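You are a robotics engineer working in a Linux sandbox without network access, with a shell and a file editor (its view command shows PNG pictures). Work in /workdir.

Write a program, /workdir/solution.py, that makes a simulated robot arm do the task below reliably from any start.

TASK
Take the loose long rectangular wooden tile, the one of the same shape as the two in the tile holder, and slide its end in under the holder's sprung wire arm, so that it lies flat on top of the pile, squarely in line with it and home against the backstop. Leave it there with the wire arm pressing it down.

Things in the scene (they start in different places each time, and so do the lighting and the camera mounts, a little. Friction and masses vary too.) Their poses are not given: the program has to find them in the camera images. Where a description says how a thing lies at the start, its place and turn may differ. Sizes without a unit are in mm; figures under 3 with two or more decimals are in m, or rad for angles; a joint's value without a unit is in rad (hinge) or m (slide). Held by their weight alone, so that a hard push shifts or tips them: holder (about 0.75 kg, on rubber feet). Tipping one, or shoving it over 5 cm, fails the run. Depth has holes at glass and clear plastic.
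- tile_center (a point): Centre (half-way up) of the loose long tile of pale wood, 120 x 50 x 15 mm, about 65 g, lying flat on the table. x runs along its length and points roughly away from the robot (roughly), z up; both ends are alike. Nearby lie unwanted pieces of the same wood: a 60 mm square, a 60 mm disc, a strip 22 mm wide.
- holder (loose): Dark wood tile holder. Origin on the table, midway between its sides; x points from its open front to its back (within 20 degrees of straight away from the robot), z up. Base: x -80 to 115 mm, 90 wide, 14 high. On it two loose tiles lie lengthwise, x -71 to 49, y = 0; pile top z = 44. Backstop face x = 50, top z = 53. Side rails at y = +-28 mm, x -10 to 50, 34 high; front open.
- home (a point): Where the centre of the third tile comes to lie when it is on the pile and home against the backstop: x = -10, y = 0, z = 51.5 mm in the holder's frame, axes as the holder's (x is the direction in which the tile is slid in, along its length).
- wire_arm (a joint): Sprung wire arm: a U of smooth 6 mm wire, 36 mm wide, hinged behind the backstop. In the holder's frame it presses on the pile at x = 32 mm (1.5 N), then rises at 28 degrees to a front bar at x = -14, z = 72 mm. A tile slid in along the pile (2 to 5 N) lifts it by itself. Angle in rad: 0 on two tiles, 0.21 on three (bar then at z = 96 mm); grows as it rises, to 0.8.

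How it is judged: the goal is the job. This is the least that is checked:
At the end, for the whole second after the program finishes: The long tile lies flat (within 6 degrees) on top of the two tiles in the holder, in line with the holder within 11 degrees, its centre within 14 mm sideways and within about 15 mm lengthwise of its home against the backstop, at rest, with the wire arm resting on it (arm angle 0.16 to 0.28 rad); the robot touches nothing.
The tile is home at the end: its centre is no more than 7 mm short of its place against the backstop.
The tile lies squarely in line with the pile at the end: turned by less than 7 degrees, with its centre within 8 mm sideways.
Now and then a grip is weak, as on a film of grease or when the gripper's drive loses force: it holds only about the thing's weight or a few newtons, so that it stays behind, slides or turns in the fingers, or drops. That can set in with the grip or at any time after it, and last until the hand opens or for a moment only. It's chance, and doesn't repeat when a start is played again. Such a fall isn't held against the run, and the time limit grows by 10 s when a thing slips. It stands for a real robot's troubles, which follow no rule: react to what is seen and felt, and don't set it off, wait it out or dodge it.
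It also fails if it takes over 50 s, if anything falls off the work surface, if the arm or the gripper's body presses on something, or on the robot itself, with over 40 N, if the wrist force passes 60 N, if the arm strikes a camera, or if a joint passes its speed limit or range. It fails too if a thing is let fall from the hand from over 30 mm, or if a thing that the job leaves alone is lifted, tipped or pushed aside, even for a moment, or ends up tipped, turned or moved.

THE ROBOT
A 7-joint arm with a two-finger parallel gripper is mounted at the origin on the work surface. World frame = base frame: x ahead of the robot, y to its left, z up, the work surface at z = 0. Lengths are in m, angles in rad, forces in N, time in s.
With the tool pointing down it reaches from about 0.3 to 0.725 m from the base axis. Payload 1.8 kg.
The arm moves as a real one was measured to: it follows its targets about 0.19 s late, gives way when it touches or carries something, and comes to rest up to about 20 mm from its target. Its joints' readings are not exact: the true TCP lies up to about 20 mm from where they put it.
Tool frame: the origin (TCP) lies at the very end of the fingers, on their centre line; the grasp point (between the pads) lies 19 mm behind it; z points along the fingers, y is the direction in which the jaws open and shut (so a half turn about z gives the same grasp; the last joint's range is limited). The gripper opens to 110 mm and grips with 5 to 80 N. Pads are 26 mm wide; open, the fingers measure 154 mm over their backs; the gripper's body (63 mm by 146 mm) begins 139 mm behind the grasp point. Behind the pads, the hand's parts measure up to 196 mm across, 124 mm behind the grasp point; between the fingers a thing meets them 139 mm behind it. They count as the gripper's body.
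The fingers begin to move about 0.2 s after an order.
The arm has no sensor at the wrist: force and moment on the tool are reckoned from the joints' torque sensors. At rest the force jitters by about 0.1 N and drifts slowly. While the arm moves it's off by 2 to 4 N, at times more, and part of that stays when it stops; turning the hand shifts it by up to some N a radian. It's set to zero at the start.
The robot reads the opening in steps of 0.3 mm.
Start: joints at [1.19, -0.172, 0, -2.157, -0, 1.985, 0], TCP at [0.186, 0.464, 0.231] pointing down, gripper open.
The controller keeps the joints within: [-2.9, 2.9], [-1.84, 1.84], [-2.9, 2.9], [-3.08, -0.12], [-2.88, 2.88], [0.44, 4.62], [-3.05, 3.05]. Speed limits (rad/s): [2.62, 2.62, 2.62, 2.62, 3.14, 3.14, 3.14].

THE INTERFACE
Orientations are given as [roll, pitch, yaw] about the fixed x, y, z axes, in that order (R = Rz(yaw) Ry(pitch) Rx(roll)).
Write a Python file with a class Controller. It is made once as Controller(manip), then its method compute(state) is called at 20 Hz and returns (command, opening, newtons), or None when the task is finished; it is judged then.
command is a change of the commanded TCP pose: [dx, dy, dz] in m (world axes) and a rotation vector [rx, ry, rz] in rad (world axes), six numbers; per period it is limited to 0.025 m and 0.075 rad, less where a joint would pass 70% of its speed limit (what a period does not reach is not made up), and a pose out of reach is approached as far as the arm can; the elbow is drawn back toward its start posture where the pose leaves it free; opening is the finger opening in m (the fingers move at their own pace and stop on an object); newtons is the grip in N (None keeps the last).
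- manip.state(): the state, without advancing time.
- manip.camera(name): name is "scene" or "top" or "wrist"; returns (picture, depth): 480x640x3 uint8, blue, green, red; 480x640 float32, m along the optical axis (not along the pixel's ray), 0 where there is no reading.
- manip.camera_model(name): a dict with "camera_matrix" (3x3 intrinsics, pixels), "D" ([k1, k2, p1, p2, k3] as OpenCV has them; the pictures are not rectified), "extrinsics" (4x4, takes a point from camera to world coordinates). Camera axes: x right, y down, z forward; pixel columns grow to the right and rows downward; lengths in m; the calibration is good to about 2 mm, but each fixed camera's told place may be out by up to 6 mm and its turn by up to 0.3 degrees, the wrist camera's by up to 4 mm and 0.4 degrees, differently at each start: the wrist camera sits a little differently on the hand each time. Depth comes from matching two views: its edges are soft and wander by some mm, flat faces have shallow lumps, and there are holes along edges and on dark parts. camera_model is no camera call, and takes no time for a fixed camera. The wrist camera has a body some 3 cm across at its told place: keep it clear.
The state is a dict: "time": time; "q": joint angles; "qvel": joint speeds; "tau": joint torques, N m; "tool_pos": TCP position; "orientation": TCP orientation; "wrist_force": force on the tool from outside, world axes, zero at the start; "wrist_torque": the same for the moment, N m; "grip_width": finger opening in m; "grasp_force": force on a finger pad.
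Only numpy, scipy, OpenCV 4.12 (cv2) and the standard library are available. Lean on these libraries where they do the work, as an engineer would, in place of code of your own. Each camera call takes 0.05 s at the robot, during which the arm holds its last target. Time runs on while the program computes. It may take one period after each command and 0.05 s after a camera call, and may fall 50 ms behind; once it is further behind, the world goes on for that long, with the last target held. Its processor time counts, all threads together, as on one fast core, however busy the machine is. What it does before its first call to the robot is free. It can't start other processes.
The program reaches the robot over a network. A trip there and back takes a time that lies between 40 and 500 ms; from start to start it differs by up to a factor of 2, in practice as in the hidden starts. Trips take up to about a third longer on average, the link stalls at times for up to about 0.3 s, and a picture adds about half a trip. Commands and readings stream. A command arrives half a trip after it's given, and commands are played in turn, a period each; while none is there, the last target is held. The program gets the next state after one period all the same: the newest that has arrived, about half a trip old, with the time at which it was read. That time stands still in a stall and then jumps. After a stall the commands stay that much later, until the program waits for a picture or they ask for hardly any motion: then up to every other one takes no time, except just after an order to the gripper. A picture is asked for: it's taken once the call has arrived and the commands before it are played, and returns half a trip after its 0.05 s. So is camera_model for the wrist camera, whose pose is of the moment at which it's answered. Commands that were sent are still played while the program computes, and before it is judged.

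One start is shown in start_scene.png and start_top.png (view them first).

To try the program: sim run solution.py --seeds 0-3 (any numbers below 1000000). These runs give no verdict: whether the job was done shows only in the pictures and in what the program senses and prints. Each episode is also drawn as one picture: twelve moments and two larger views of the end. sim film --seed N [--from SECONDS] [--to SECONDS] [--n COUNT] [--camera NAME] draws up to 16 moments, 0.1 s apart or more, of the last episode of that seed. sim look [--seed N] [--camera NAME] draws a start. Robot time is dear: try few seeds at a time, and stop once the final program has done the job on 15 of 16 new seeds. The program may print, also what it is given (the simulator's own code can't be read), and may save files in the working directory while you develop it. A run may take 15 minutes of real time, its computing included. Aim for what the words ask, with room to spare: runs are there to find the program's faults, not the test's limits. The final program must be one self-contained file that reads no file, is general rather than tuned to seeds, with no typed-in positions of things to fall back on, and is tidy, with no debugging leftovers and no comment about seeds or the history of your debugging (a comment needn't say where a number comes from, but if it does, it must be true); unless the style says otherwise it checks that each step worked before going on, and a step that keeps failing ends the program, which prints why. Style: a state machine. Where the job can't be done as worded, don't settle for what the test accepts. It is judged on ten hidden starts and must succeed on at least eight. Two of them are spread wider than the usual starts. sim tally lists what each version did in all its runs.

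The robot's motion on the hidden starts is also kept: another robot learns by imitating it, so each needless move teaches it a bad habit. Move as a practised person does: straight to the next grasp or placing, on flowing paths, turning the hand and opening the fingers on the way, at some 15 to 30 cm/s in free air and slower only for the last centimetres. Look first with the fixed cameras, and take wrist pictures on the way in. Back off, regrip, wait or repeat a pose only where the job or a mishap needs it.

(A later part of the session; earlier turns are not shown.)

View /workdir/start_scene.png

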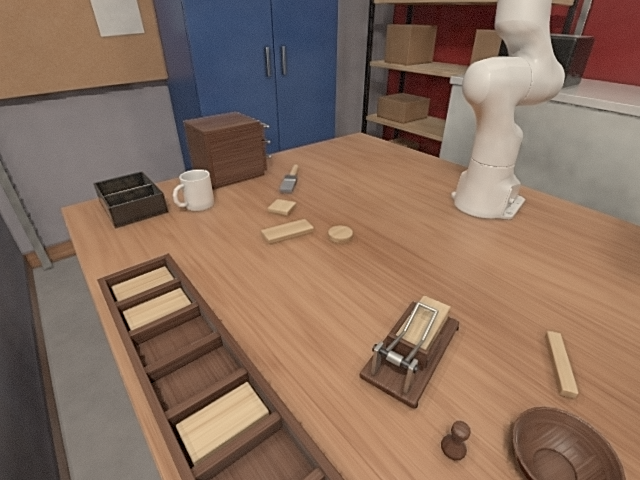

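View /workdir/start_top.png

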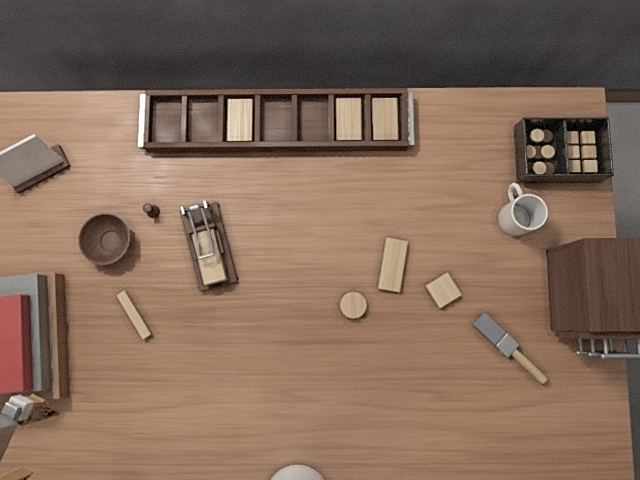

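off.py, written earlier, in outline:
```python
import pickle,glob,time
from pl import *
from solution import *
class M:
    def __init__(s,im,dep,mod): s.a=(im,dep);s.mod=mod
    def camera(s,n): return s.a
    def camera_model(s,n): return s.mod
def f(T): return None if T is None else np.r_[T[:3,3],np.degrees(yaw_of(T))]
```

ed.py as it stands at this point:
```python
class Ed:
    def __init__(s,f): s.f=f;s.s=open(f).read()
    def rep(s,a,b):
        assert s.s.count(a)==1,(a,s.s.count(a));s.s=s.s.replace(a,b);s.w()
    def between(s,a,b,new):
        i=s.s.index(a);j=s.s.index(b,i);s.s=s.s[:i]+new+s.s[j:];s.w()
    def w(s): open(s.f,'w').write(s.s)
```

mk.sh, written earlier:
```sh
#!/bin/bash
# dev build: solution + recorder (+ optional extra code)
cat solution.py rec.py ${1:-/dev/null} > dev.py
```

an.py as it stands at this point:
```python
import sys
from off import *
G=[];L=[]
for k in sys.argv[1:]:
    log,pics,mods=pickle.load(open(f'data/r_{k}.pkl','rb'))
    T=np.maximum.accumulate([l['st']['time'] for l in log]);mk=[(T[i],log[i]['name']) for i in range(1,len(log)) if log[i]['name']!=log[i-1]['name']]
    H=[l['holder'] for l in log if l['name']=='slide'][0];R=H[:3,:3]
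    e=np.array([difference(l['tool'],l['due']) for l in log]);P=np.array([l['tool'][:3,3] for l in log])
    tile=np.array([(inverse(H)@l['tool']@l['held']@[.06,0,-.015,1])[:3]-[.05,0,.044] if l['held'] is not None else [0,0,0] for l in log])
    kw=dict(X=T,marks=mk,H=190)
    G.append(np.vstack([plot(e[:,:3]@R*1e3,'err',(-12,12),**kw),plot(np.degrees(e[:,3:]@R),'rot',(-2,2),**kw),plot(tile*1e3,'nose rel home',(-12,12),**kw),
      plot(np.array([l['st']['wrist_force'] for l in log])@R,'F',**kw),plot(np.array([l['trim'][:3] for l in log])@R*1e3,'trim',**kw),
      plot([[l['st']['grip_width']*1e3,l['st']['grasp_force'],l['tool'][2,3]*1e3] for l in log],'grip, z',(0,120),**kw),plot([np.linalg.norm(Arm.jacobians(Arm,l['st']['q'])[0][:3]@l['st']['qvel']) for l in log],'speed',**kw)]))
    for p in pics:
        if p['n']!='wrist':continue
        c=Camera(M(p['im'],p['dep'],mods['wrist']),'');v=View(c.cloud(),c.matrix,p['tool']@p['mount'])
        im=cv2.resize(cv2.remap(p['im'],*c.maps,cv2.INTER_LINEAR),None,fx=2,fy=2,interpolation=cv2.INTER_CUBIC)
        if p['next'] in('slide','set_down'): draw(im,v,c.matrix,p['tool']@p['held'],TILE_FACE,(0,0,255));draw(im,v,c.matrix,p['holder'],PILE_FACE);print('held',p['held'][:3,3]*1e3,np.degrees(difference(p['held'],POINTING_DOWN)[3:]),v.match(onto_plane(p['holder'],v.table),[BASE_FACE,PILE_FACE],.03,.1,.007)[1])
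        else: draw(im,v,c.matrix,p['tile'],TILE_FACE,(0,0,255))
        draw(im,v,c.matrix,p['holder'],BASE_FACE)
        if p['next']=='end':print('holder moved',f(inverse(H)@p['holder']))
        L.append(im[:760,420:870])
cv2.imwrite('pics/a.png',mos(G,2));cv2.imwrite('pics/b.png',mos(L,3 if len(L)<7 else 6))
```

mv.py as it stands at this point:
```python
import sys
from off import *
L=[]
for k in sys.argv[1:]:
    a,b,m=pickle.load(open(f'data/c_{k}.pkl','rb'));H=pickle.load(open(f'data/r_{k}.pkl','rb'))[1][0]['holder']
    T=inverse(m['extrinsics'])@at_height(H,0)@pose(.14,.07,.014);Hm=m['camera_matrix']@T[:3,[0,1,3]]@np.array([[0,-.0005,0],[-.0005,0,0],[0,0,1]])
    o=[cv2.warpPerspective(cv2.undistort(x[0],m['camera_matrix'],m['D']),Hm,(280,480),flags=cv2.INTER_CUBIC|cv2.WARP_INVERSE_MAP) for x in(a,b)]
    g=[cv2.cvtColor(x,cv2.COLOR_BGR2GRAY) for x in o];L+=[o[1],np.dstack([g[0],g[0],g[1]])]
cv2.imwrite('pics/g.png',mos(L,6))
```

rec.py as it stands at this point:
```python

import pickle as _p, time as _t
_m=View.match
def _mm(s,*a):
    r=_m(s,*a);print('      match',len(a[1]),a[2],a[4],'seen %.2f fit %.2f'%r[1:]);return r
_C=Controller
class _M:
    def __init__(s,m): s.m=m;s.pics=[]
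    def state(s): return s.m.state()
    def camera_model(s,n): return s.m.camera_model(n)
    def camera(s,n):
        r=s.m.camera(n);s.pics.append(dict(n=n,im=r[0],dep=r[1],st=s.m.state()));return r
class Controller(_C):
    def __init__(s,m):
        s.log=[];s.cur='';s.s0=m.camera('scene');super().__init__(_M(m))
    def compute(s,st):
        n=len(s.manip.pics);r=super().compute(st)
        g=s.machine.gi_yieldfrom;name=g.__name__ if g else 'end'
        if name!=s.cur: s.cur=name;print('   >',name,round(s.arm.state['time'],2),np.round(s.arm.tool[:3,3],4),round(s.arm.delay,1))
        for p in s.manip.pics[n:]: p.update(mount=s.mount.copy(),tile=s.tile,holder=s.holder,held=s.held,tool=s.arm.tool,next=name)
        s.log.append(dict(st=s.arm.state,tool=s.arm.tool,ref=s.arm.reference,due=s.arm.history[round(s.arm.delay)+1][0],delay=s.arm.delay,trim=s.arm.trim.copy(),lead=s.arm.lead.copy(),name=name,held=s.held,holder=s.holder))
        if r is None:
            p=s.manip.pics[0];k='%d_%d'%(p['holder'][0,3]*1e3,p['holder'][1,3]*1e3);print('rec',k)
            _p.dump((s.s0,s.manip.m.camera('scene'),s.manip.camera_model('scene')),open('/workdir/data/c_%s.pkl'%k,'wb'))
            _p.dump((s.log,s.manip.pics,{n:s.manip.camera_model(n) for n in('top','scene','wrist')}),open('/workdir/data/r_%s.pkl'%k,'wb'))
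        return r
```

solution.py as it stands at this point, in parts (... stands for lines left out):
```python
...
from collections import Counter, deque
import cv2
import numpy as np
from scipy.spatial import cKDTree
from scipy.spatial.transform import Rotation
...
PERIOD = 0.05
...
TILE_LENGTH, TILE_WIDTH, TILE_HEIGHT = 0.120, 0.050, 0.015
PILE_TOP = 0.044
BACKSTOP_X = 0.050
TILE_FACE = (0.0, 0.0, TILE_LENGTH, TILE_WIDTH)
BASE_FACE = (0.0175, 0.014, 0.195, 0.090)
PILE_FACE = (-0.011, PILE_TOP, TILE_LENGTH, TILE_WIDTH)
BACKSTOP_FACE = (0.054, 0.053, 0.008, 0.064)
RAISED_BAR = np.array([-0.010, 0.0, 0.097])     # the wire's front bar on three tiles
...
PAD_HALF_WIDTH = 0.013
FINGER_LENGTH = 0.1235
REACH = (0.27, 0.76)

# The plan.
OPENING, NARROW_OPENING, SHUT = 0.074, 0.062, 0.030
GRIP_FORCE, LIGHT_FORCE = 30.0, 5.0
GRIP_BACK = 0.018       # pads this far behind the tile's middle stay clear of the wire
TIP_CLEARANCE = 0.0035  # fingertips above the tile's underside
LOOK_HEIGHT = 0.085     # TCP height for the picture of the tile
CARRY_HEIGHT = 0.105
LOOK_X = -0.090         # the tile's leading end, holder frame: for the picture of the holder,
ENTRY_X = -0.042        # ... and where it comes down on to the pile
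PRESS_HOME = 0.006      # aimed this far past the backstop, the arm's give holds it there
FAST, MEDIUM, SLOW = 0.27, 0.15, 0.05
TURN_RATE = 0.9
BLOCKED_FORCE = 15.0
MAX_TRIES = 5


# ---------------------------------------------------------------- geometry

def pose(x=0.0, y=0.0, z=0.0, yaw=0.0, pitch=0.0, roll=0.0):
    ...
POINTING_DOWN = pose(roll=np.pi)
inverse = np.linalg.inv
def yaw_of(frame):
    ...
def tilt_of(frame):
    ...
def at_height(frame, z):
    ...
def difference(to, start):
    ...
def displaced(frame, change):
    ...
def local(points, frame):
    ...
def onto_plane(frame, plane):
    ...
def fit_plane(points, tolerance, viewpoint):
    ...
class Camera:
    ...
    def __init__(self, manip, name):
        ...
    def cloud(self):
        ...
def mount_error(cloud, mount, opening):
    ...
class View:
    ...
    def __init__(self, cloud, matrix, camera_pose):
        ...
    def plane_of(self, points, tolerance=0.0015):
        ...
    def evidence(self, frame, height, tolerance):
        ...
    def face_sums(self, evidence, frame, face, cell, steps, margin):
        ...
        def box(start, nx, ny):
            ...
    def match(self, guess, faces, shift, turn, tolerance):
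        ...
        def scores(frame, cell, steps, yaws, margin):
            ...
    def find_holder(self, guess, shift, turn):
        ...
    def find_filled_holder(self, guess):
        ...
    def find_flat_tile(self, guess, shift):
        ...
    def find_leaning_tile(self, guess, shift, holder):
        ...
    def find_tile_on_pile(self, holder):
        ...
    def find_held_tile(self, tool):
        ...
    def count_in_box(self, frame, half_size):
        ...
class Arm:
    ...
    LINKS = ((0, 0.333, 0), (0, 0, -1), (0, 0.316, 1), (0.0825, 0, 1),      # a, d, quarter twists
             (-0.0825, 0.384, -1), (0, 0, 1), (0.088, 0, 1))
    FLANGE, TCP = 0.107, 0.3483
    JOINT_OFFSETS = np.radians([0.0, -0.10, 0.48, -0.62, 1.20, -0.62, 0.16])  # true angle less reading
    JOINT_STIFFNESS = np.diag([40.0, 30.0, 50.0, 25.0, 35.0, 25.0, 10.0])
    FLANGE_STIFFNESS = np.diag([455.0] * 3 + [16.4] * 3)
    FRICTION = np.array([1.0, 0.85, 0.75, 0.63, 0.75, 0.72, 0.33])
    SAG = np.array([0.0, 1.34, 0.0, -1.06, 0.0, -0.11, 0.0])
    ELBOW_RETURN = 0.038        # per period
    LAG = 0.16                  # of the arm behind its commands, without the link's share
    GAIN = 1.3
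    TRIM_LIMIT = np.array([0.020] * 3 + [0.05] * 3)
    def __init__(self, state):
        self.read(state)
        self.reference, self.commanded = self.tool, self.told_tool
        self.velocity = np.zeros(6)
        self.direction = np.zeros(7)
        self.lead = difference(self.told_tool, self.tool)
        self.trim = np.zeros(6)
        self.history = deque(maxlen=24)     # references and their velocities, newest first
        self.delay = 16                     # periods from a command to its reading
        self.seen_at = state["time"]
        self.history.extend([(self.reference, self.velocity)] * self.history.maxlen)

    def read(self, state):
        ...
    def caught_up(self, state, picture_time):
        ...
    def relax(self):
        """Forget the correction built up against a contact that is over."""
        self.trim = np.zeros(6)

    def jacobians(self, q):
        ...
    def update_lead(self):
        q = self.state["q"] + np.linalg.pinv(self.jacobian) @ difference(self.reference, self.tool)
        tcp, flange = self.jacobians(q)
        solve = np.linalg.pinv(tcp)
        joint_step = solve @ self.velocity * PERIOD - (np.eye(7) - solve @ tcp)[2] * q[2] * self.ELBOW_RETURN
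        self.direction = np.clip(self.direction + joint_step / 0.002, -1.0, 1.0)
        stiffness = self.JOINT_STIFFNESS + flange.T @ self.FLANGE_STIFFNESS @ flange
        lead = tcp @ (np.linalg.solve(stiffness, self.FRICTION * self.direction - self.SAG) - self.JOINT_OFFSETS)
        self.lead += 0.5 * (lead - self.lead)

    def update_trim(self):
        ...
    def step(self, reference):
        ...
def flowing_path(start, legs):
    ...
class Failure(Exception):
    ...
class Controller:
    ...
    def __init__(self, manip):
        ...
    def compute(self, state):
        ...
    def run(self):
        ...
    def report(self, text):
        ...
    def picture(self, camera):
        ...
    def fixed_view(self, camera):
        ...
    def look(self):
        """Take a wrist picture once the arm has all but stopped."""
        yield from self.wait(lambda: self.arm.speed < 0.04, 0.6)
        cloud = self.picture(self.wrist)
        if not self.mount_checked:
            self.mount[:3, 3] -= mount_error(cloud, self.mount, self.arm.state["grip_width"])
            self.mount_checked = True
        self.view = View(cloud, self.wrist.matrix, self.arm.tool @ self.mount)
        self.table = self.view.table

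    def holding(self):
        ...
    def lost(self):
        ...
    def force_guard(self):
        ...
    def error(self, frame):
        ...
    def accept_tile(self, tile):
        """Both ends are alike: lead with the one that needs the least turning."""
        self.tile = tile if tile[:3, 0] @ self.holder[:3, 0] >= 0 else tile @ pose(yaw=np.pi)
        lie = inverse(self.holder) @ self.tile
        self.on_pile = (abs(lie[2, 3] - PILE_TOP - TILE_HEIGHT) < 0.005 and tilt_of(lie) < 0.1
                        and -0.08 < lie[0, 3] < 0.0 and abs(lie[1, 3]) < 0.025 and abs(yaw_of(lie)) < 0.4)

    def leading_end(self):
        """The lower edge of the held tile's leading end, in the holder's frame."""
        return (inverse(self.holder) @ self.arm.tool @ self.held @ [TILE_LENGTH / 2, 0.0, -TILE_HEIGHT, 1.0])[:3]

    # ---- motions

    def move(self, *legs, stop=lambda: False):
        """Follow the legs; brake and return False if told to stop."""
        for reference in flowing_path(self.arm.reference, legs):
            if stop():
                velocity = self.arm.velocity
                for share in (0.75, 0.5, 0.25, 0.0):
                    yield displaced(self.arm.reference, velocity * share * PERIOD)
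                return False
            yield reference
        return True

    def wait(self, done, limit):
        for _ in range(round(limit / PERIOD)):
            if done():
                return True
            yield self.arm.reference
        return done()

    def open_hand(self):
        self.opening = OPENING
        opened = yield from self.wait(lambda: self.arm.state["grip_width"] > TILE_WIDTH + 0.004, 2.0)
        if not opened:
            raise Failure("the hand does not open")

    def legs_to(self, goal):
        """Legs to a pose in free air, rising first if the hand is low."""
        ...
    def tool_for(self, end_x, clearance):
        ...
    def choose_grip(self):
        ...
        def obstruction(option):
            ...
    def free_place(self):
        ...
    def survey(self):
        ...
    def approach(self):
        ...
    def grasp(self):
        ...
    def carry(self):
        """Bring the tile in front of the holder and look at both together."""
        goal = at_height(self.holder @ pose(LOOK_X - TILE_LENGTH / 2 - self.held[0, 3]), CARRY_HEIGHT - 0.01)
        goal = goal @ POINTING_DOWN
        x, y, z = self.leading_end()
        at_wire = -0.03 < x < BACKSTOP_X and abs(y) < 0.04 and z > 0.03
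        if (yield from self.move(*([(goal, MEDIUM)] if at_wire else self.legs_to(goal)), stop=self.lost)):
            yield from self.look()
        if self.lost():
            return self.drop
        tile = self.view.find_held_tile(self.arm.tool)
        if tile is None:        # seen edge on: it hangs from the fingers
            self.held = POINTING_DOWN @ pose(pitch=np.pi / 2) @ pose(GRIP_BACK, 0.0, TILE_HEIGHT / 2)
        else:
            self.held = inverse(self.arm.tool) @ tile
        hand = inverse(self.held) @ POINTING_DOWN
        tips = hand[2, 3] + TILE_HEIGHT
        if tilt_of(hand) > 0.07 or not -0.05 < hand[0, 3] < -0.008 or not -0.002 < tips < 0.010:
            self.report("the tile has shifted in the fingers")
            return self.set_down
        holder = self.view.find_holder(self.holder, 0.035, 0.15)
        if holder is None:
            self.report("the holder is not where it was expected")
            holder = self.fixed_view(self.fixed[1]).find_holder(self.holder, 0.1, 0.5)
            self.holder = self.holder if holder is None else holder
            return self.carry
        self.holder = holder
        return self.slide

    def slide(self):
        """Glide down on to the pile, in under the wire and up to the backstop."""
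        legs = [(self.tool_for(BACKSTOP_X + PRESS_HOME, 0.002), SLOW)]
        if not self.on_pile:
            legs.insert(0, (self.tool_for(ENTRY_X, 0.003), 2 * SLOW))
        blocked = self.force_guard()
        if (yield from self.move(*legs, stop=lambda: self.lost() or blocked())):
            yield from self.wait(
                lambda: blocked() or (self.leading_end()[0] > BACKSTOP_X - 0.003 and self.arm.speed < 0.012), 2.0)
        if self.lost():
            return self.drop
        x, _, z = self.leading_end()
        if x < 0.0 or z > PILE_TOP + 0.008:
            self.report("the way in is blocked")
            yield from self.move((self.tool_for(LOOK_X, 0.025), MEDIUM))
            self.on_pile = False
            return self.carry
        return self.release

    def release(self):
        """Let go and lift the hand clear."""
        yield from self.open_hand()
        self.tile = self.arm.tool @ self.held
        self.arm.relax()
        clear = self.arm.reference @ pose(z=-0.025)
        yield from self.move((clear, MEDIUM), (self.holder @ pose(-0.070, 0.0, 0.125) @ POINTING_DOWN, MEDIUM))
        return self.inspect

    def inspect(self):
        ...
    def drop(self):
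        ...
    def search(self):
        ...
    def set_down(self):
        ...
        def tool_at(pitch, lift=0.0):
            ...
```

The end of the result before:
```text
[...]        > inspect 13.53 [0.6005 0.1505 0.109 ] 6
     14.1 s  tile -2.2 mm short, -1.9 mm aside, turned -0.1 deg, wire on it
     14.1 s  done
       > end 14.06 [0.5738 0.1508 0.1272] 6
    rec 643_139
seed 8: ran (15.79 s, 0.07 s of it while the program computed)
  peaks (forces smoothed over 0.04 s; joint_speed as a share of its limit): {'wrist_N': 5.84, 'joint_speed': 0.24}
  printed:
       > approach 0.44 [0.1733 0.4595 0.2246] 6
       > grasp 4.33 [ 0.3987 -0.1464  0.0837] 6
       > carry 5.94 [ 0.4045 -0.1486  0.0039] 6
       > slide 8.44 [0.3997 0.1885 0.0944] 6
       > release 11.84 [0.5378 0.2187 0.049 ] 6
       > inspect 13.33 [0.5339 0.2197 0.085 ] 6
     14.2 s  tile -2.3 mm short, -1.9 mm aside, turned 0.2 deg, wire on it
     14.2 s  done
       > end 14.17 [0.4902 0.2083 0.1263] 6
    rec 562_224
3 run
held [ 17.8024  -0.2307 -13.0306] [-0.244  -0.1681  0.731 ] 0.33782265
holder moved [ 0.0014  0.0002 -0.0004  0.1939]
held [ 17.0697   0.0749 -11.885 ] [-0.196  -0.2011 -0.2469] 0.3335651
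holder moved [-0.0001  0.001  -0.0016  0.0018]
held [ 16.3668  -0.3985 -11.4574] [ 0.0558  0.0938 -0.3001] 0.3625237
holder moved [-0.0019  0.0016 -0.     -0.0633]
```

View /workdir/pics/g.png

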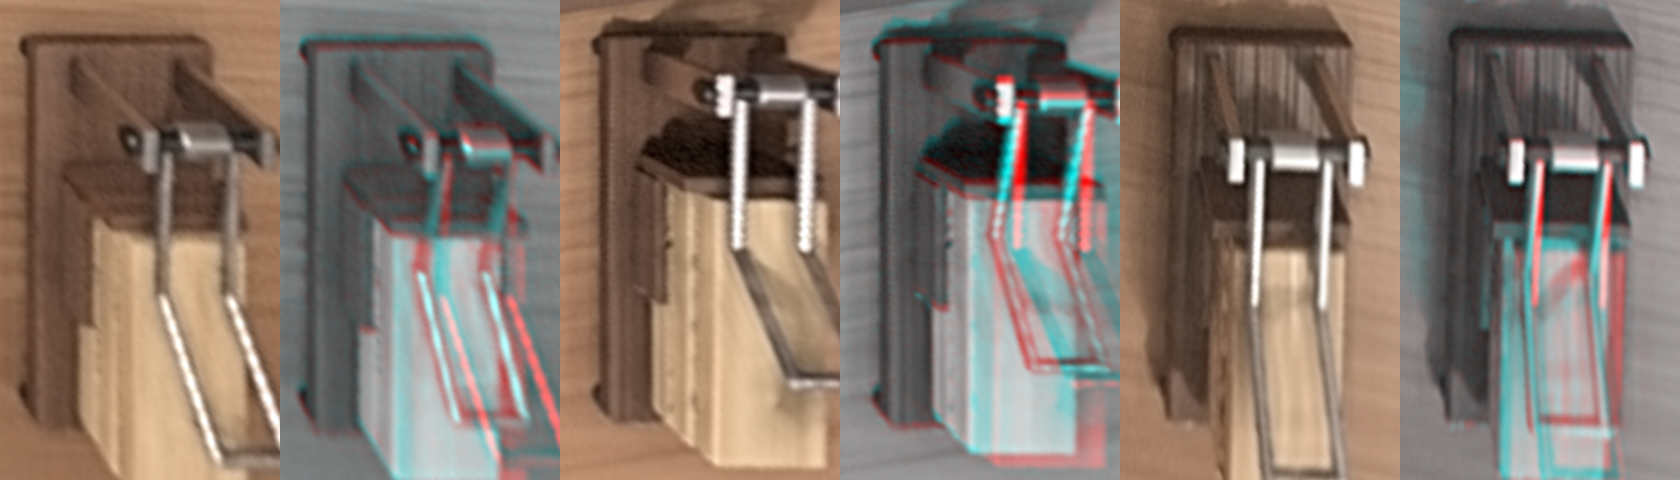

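```bash
cd /workdir; sed -i 's/self.arm.speed < 0.04, 0.6/self.arm.speed < 0.025, 0.6/' solution.py; echo "PRESS_HOME=0.03" > x.py; ./mk.sh x.py; sim run dev.py --seeds 3,5 | grep -v drawn | tee /tmp/o;  K=$(awk '/rec /{print $2}' /tmp/o); python3 an.py $K; cat > sl.py <<'E'
import sys
from off import *
G=[]
for k in sys.argv[1:]:
    log,pics,mods=pickle.load(open(f'data/r_{k}.pkl','rb'));log=[l for l in log if l['name'] in('slide','release')]
    H=log[0]['holder'];R=H[:3,:3]
    n=np.array([(inverse(H)@l['tool']@l['held']@[.06,0,-.015,1])[:3] for l in log])*1e3;F=np.array([l['st']['wrist_force'] for l in log])@R;F-=F[n[:,0]<-10].mean(0)
    G.append(np.vstack([plot(n[:,0],'x',(-10,80)),plot(n[:,1:]-[0,44],'y z',(-5,8)),plot(F,'F',(-10,5))]))
cv2.imwrite('pics/g.png',mos(G,2))
E
python3 sl.py $K
```

View /workdir/pics/g.png

```text
seed 3: ran (17.92 s, 0.06 s of it while the program computed)
  peaks (forces smoothed over 0.04 s; joint_speed as a share of its limit): {'wrist_N': 5.95, 'joint_speed': 0.32}
  printed:
       > approach 0.68 [0.1733 0.4595 0.2246] 7
       > grasp 5.12 [ 0.5391 -0.2391  0.0834] 7
       > carry 6.92 [ 0.5396 -0.235   0.003 ] 7
       > slide 9.77 [0.3893 0.0752 0.0976] 7
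       > release 13.63 [0.5572 0.0897 0.0473] 7
       > inspect 15.21 [0.5289 0.0891 0.1012] 7
     16.0 s  tile -1.3 mm short, -0.4 mm aside, turned -0.2 deg, wire on it
     16.0 s  done
       > end 16.03 [0.4874 0.0839 0.1253] 7
    rec 563_85
seed 5: ran (16.73 s, 0.07 s of it while the program computed)
  peaks (forces smoothed over 0.04 s; joint_speed as a share of its limit): {'wrist_N': 4.08, 'joint_speed': 0.33}
  printed:
       > approach 0.62 [0.1733 0.4595 0.2246] 6
       > grasp 4.8 [ 0.5694 -0.1754  0.083 ] 6
       > carry 6.43 [ 0.5728 -0.173   0.004 ] 6
       > slide 9.09 [0.4757 0.1664 0.0963] 6
       > release 12.88 [0.6425 0.1391 0.0492] 6
       > inspect 14.38 [0.6015 0.1506 0.1136] 6
     15.0 s  tile -1.9 mm short, -2.8 mm aside, turned -1.3 deg, wire on it
     15.0 s  done
       > end 14.97 [0.5732 0.1495 0.1258] 6
    rec 643_139
2 run
held [ 18.0863  -0.1864 -12.5379] [-0.2443 -0.1202 -0.1354] 0.3391866
holder moved [0.0243 0.0008 0.0001 0.0068]
held [ 17.8539   0.0296 -12.0476] [-0.2671 -0.2318 -0.4103] 0.33620015
holder moved [ 0.0218  0.0023 -0.0011 -0.2629]
```

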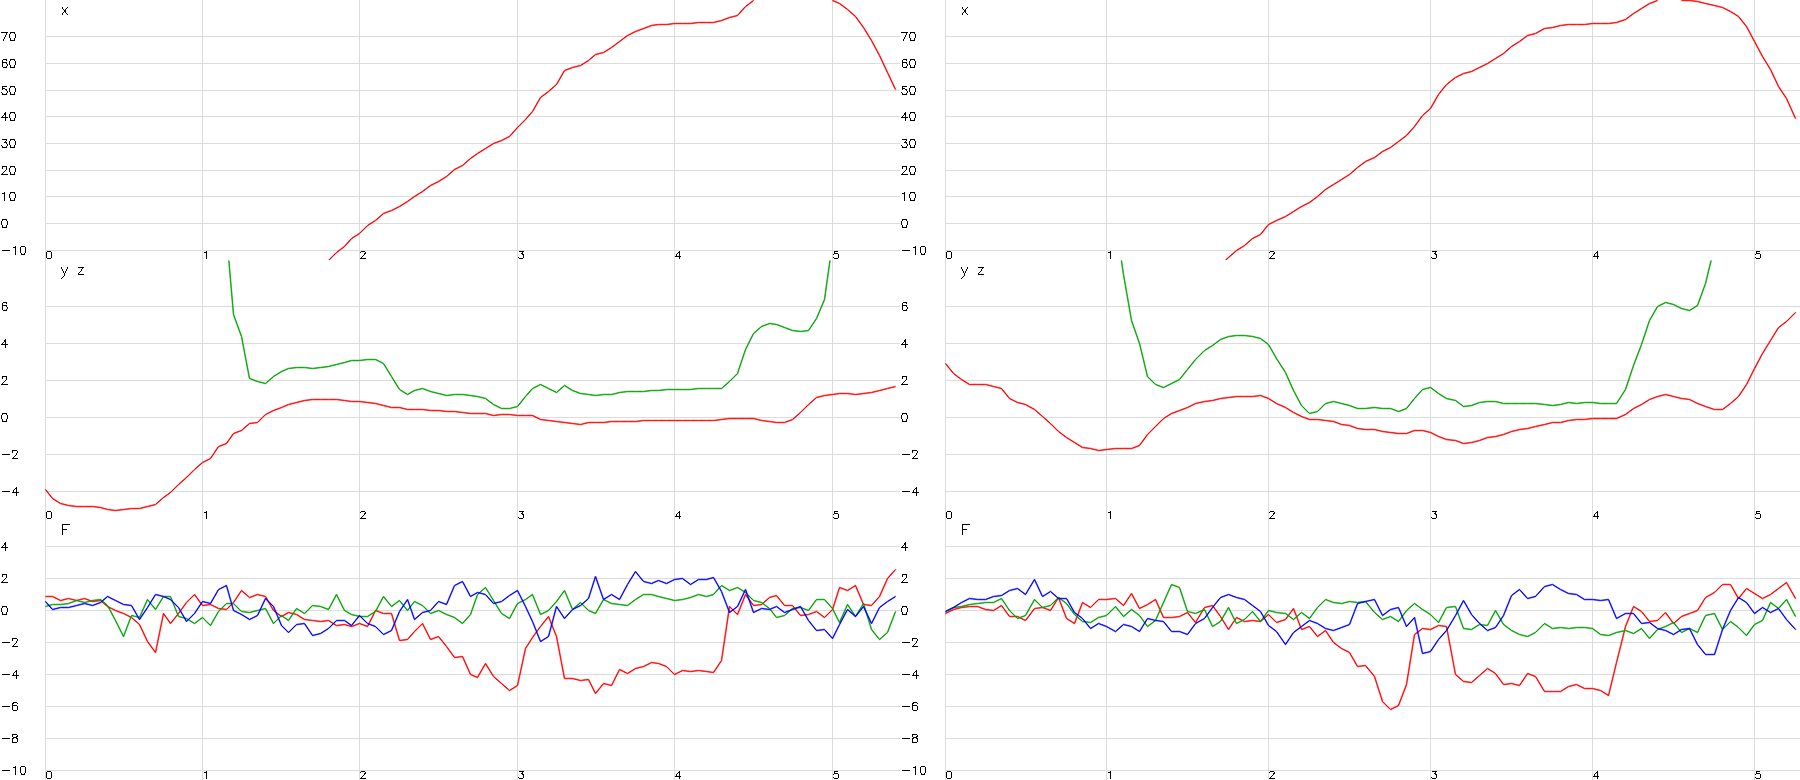

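```bash
cd /workdir; python3 - <<'E'
from ed import Ed
e=Ed('solution.py');rep=e.rep
rep("        self.trim = np.zeros(6)\n        self.history","        self.trim = np.zeros(6)\n        self.push = np.zeros(3)             # force that the TCP is to exert\n        self.history")
rep("""        lead = tcp @ (np.linalg.solve(stiffness, self.FRICTION * self.direction - self.SAG) - self.JOINT_OFFSETS)""","""        torque = self.FRICTION * self.direction - self.SAG + self.push @ tcp[:3]
        lead = tcp @ (np.linalg.solve(stiffness, torque) - self.JOINT_OFFSETS)""")
e.between("        legs = [(self.tool_for(BACKSTOP_X + PRESS","            yield from self.wait(\n",'''        legs = [(self.tool_for(BACKSTOP_X + PRESS_HOME, 0.0005), SLOW)]
        if not self.on_pile:
            legs.insert(0, (self.tool_for(ENTRY_X, 0.003), 2 * SLOW))
        blocked = self.force_guard()
        if (yield from self.bearing_down(self.move(*legs, stop=lambda: self.lost() or blocked()))):
''')
rep("    def open_hand",'''    def bearing_down(self, motion):
        """Press the tile on the pile while it lifts the wire, so that the holder's feet hold."""
        try:
            while True:
                reference = next(motion)
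                end = (inverse(self.holder) @ reference @ self.held)[0, 3] + TILE_LENGTH / 2
                share = np.interp(end, BEARING_SPAN, [0.0, 1.0, 1.0, 0.0])
                self.arm.push = share * self.holder[:3, :3] @ BEARING_FORCE
                yield reference
        except StopIteration as finished:
            self.arm.push = np.zeros(3)
            return finished.value

    def open_hand''')
rep("FAST, MEDIUM","BEARING_FORCE = np.array([4.0, 0.0, -8.0])\nBEARING_SPAN = (0.0, 0.022, 0.040, 0.054)\nFAST, MEDIUM")
E
printf "PRESS_HOME=0.03\nBEARING_SPAN=(0,.022,.1,.11)\n" > x.py; ./mk.sh x.py; sim run dev.py --seeds 3,5 | grep -v drawn | tee /tmp/o;  K=$(awk '/rec /{print $2}' /tmp/o); python3 an.py $K;sed -i 's/(-10,5)/(-12,12)/' sl.py; python3 sl.py $K
```

View /workdir/pics/g.png

```text
seed 3: ran (17.24 s, 0.09 s of it while the program computed)
  peaks (forces smoothed over 0.04 s; joint_speed as a share of its limit): {'wrist_N': 11.92, 'joint_speed': 0.32}
  printed:
       > approach 0.68 [0.1733 0.4595 0.2246] 7
       > grasp 5.14 [ 0.5391 -0.2391  0.0833] 7
       > carry 6.94 [ 0.54   -0.2352  0.0028] 7
       > slide 9.72 [0.3895 0.0755 0.0976] 7
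       > release 12.99 [0.5358 0.0883 0.0468] 7
       > inspect 14.58 [0.53   0.0891 0.1006] 7
     15.4 s  tile -1.2 mm short, -0.1 mm aside, turned -0.3 deg, wire on it
     15.4 s  done
       > end 15.39 [0.489  0.0841 0.125 ] 7
    rec 563_85
seed 5: ran (16.74 s, 0.06 s of it while the program computed)
  peaks (forces smoothed over 0.04 s; joint_speed as a share of its limit): {'wrist_N': 9.6, 'joint_speed': 0.33}
  printed:
       > approach 0.62 [0.1733 0.4595 0.2246] 6
       > grasp 4.8 [ 0.5694 -0.1754  0.0829] 6
       > carry 6.43 [ 0.5728 -0.173   0.0039] 6
       > slide 9.09 [0.4758 0.1664 0.0963] 6
       > release 12.79 [0.6427 0.139  0.0485] 6
       > inspect 14.27 [0.6046 0.1508 0.1118] 6
     14.9 s  tile -1.4 mm short, -2.7 mm aside, turned 1.3 deg, wire on it
     14.9 s  done
       > end 14.93 [0.5734 0.1498 0.1254] 6
    rec 643_139
2 run
held [ 18.1576  -0.3756 -12.5764] [-0.1607 -0.133   0.5717] 0.33884552
holder moved [ 0.016   0.0005 -0.0001  0.4078]
held [ 17.8854   0.0143 -12.1597] [-0.2753 -0.2134 -0.383 ] 0.33625138
holder moved [ 0.0215  0.002  -0.0007  0.0638]
```

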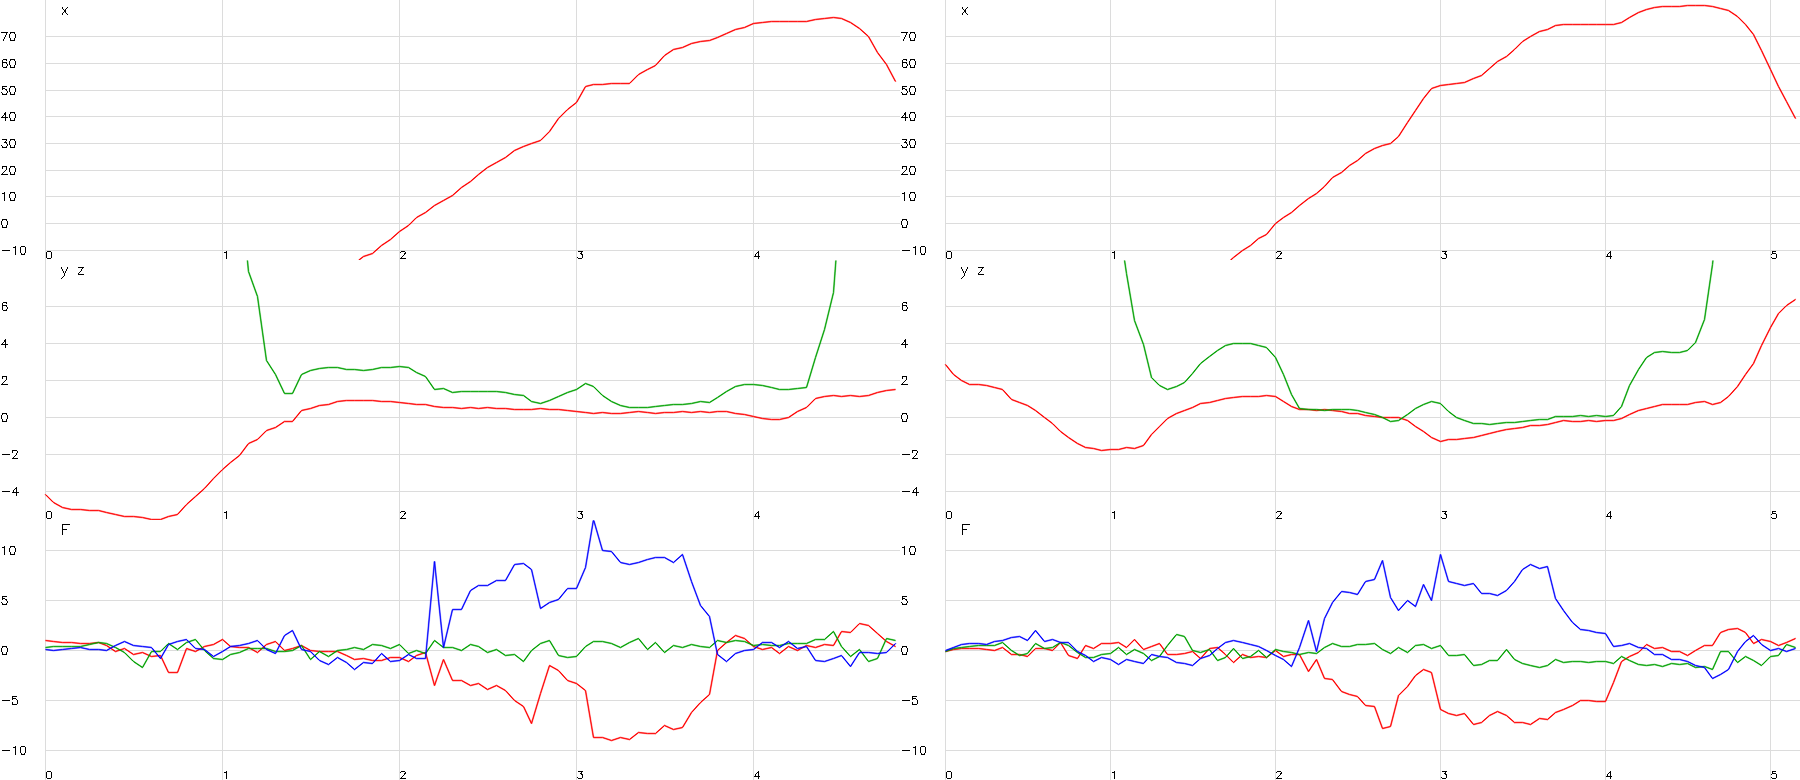

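```bash
cd /workdir; python3 - <<'E'
from ed import Ed
e=Ed('solution.py');rep=e.rep
e.between("BEARING_FORCE =","FAST, MEDIUM",'''# Force on the tile by the place of its leading end. Lifting the wire takes about as much as
# shifts the holder; bearing down on the pile makes the holder's feet hold.
PUSH_AT_X = (-0.012, 0.024, 0.034, 0.046)
PUSH_FORWARD = (0.0, 3.5, 4.0, 2.0)
PUSH_DOWN = (0.0, 8.0, 8.0, 6.0)
''')
rep("PRESS_HOME = 0.006","PRESS_HOME = 0.005")
rep("TIP_CLEARANCE = 0.0035 ","TIP_CLEARANCE = 0.004  ")
e.between("    def bearing_down","    def open_hand","")
rep("def move(self, *legs, stop=lambda: False):","def move(self, *legs, stop=lambda: False, push=lambda reference: np.zeros(3)):")
rep("""                velocity = self.arm.velocity
""","""                velocity, self.arm.push = self.arm.velocity, np.zeros(3)
""")
rep("""                return False
            yield reference""","""                return False
            self.arm.push = push(reference)
            yield reference""")
rep('''        """Forget the correction built up against a contact that is over."""
        self.trim = np.zeros(6)''','''        """Stop pushing, and forget the correction built up against a contact."""
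        self.push, self.trim = np.zeros(3), np.zeros(6)''')
rep("        self.arm.relax()\n","")
rep("""    def open_hand(self):
""","""    def open_hand(self):
        self.arm.relax()
""")
rep('''    def leading_end(self):
        """The lower edge of the held tile's leading end, in the holder's frame."""
        return (inverse(self.holder) @ self.arm.tool @ self.held @ [TILE_LENGTH / 2, 0.0, -TILE_HEIGHT, 1.0])[:3]
''','''    def underside(self, tool, x=TILE_LENGTH / 2):
        """A point of the held tile's underside, by default its leading end, in the holder's frame."""
        return (inverse(self.holder) @ tool @ self.held @ [x, 0.0, -TILE_HEIGHT, 1.0])[:3]
''')
rep("x, y, z = self.leading_end()","x, y, z = self.underside(self.arm.tool)")
e.between("        legs = [(self.tool_for(BACKSTOP_X + PRESS","            self.report(\"the way in",'''        blocked = self.force_guard()

        def push(reference):
            x = self.underside(reference)[0]
            return self.holder[:3, :3] @ [np.interp(x, PUSH_AT_X, PUSH_FORWARD), 0.0, -np.interp(x, PUSH_AT_X, PUSH_DOWN)]

        def sinking():
            return self.underside(self.arm.tool, -GRIP_BACK)[2] < PILE_TOP - 0.0025

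        def trouble():
            return self.lost() or blocked() or sinking()

        def arrived():
            return self.underside(self.arm.tool)[0] > BACKSTOP_X - 0.001 and self.arm.speed < 0.015

        legs = [(self.tool_for(BACKSTOP_X + PRESS_HOME, 0.0005), SLOW)]
        if not self.on_pile:
            legs.insert(0, (self.tool_for(ENTRY_X, 0.003), 2 * SLOW))
        if (yield from self.move(*legs, stop=trouble, push=push)):
            yield from self.wait(lambda: arrived() or trouble(), 1.0)
        if self.lost():
            return self.drop
        if sinking():
            self.report("the fingers have slid down the tile")
        x, _, z = self.underside(self.arm.tool)
        if x < 0.0 or z > PILE_TOP + 0.008:
''')
rep("BLOCKED_FORCE = 15.0","BLOCKED_FORCE = 22.0")
E
sed -i "s/print('   >',name/0 and print('   >',name/" rec.py; rm data/r_* data/c_*; ./mk.sh; sim run dev.py --seeds 5,9-15 | grep -v drawn | tee /tmp/o;  K=$(awk '/rec /{print $2}' /tmp/o); python3 an.py $K; python3 mv.py $K; cp pics/g.png pics/mv.png; python3 sl.py $(echo $K|cut -d' ' -f1-4)
```

View /workdir/pics/g.png

View /workdir/pics/mv.png

```text
seed 5: ran (16.05 s, 0.07 s of it while the program computed)
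  peaks (forces smoothed over 0.04 s; joint_speed as a share of its limit): {'wrist_N': 7.8, 'joint_speed': 0.33}
  printed:
     14.3 s  tile -2.1 mm short, -1.2 mm aside, turned 0.0 deg, wire on it
     14.3 s  done
    rec 643_139
seed 9: ran (16.52 s)
  peaks (forces smoothed over 0.04 s; joint_speed as a share of its limit): {'wrist_N': 9.4, 'joint_speed': 0.27}
  printed:
     14.8 s  tile -1.6 mm short, -0.9 mm aside, turned -0.4 deg, wire on it
     14.8 s  done
    rec 581_128
seed 10: ran (17.6 s, 0.05 s of it while the program computed)
  peaks (forces smoothed over 0.04 s; joint_speed as a share of its limit): {'wrist_N': 9.4, 'joint_speed': 0.33}
  printed:
     15.7 s  tile -2.5 mm short, 0.1 mm aside, turned 1.2 deg, wire on it
     15.7 s  done
    rec 635_116
seed 11: ran (16.8 s, 0.06 s of it while the program computed)
  peaks (forces smoothed over 0.04 s; joint_speed as a share of its limit): {'wrist_N': 10.85, 'joint_speed': 0.31}
  printed:
     15.0 s  tile -2.3 mm short, -0.4 mm aside, turned 0.7 deg, wire on it
     15.0 s  done
    rec 465_60
seed 12: ran (16.56 s, 0.06 s of it while the program computed)
  peaks (forces smoothed over 0.04 s; joint_speed as a share of its limit): {'wrist_N': 10.06, 'joint_speed': 0.25}
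  printed:
     14.9 s  tile -1.6 mm short, -1.1 mm aside, turned -0.5 deg, wire on it
     14.9 s  done
    rec 505_326
seed 13: ran (18.16 s, 0.05 s of it while the program computed)
  peaks (forces smoothed over 0.04 s; joint_speed as a share of its limit): {'wrist_N': 8.78, 'joint_speed': 0.32}
  printed:
     16.4 s  tile -1.7 mm short, 0.4 mm aside, turned 0.2 deg, wire on it
     16.4 s  done
    rec 596_221
seed 14: ran (15.69 s, 0.09 s of it while the program computed)
  peaks (forces smoothed over 0.04 s; joint_speed as a share of its limit): {'wrist_N': 11.19, 'joint_speed': 0.24}
  printed:
     13.9 s  tile -1.4 mm short, 0.4 mm aside, turned -0.4 deg, wire on it
     13.9 s  done
    rec 577_22
seed 15: ran (17.89 s, 0.07 s of it while the program computed)
  peaks (forces smoothed over 0.04 s; joint_speed as a share of its limit): {'wrist_N': 10.55, 'joint_speed': 0.31}
  printed:
     16.1 s  tile -2.8 mm short, 3.1 mm aside, turned -0.4 deg, wire on it
     16.1 s  done
    rec 563_148
8 run
held [ 17.9357   0.3371 -11.5344] [-0.0857 -0.2044 -0.351 ] 0.33390263
holder moved [-0.0021  0.0002 -0.0001 -0.0042]
held [ 16.8599  -0.0062 -11.0166] [ 0.0253 -0.1329 -0.9095] 0.3547229
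holder moved [-0.001   0.001  -0.0005  0.0304]
held [ 18.4512  -0.3138 -12.2283] [-0.0095  0.0395 -0.1929] 0.37022814
holder moved [-0.0032 -0.0001 -0.0003 -0.3688]
held [ 18.6165   0.2512 -14.1762] [-0.2092  0.1243 -0.3679] 0.34851077
holder moved [-0.0019 -0.0002  0.0002 -0.4147]
held [ 16.6393  -0.1023 -11.122 ] [-0.1758 -0.0462  0.1114] 0.3548112
holder moved [-0.0048 -0.0003 -0.0011  0.0839]
held [ 17.3284   0.096  -11.3041] [-0.1125 -0.0178 -0.2667] 0.3563658
holder moved [-0.0011 -0.0016 -0.0009 -0.3057]
held [ 18.7193  -0.1765 -10.8273] [-0.1441 -0.1336 -0.0625] 0.35062128
holder moved [-0.0015 -0.0002 -0.0004 -0.019 ]
held [ 18.3536  -0.0746 -12.2044] [-0.2195 -0.1254  0.5077] 0.33507854
holder moved [-0.0011 -0.0026  0.0004  0.3535]
```

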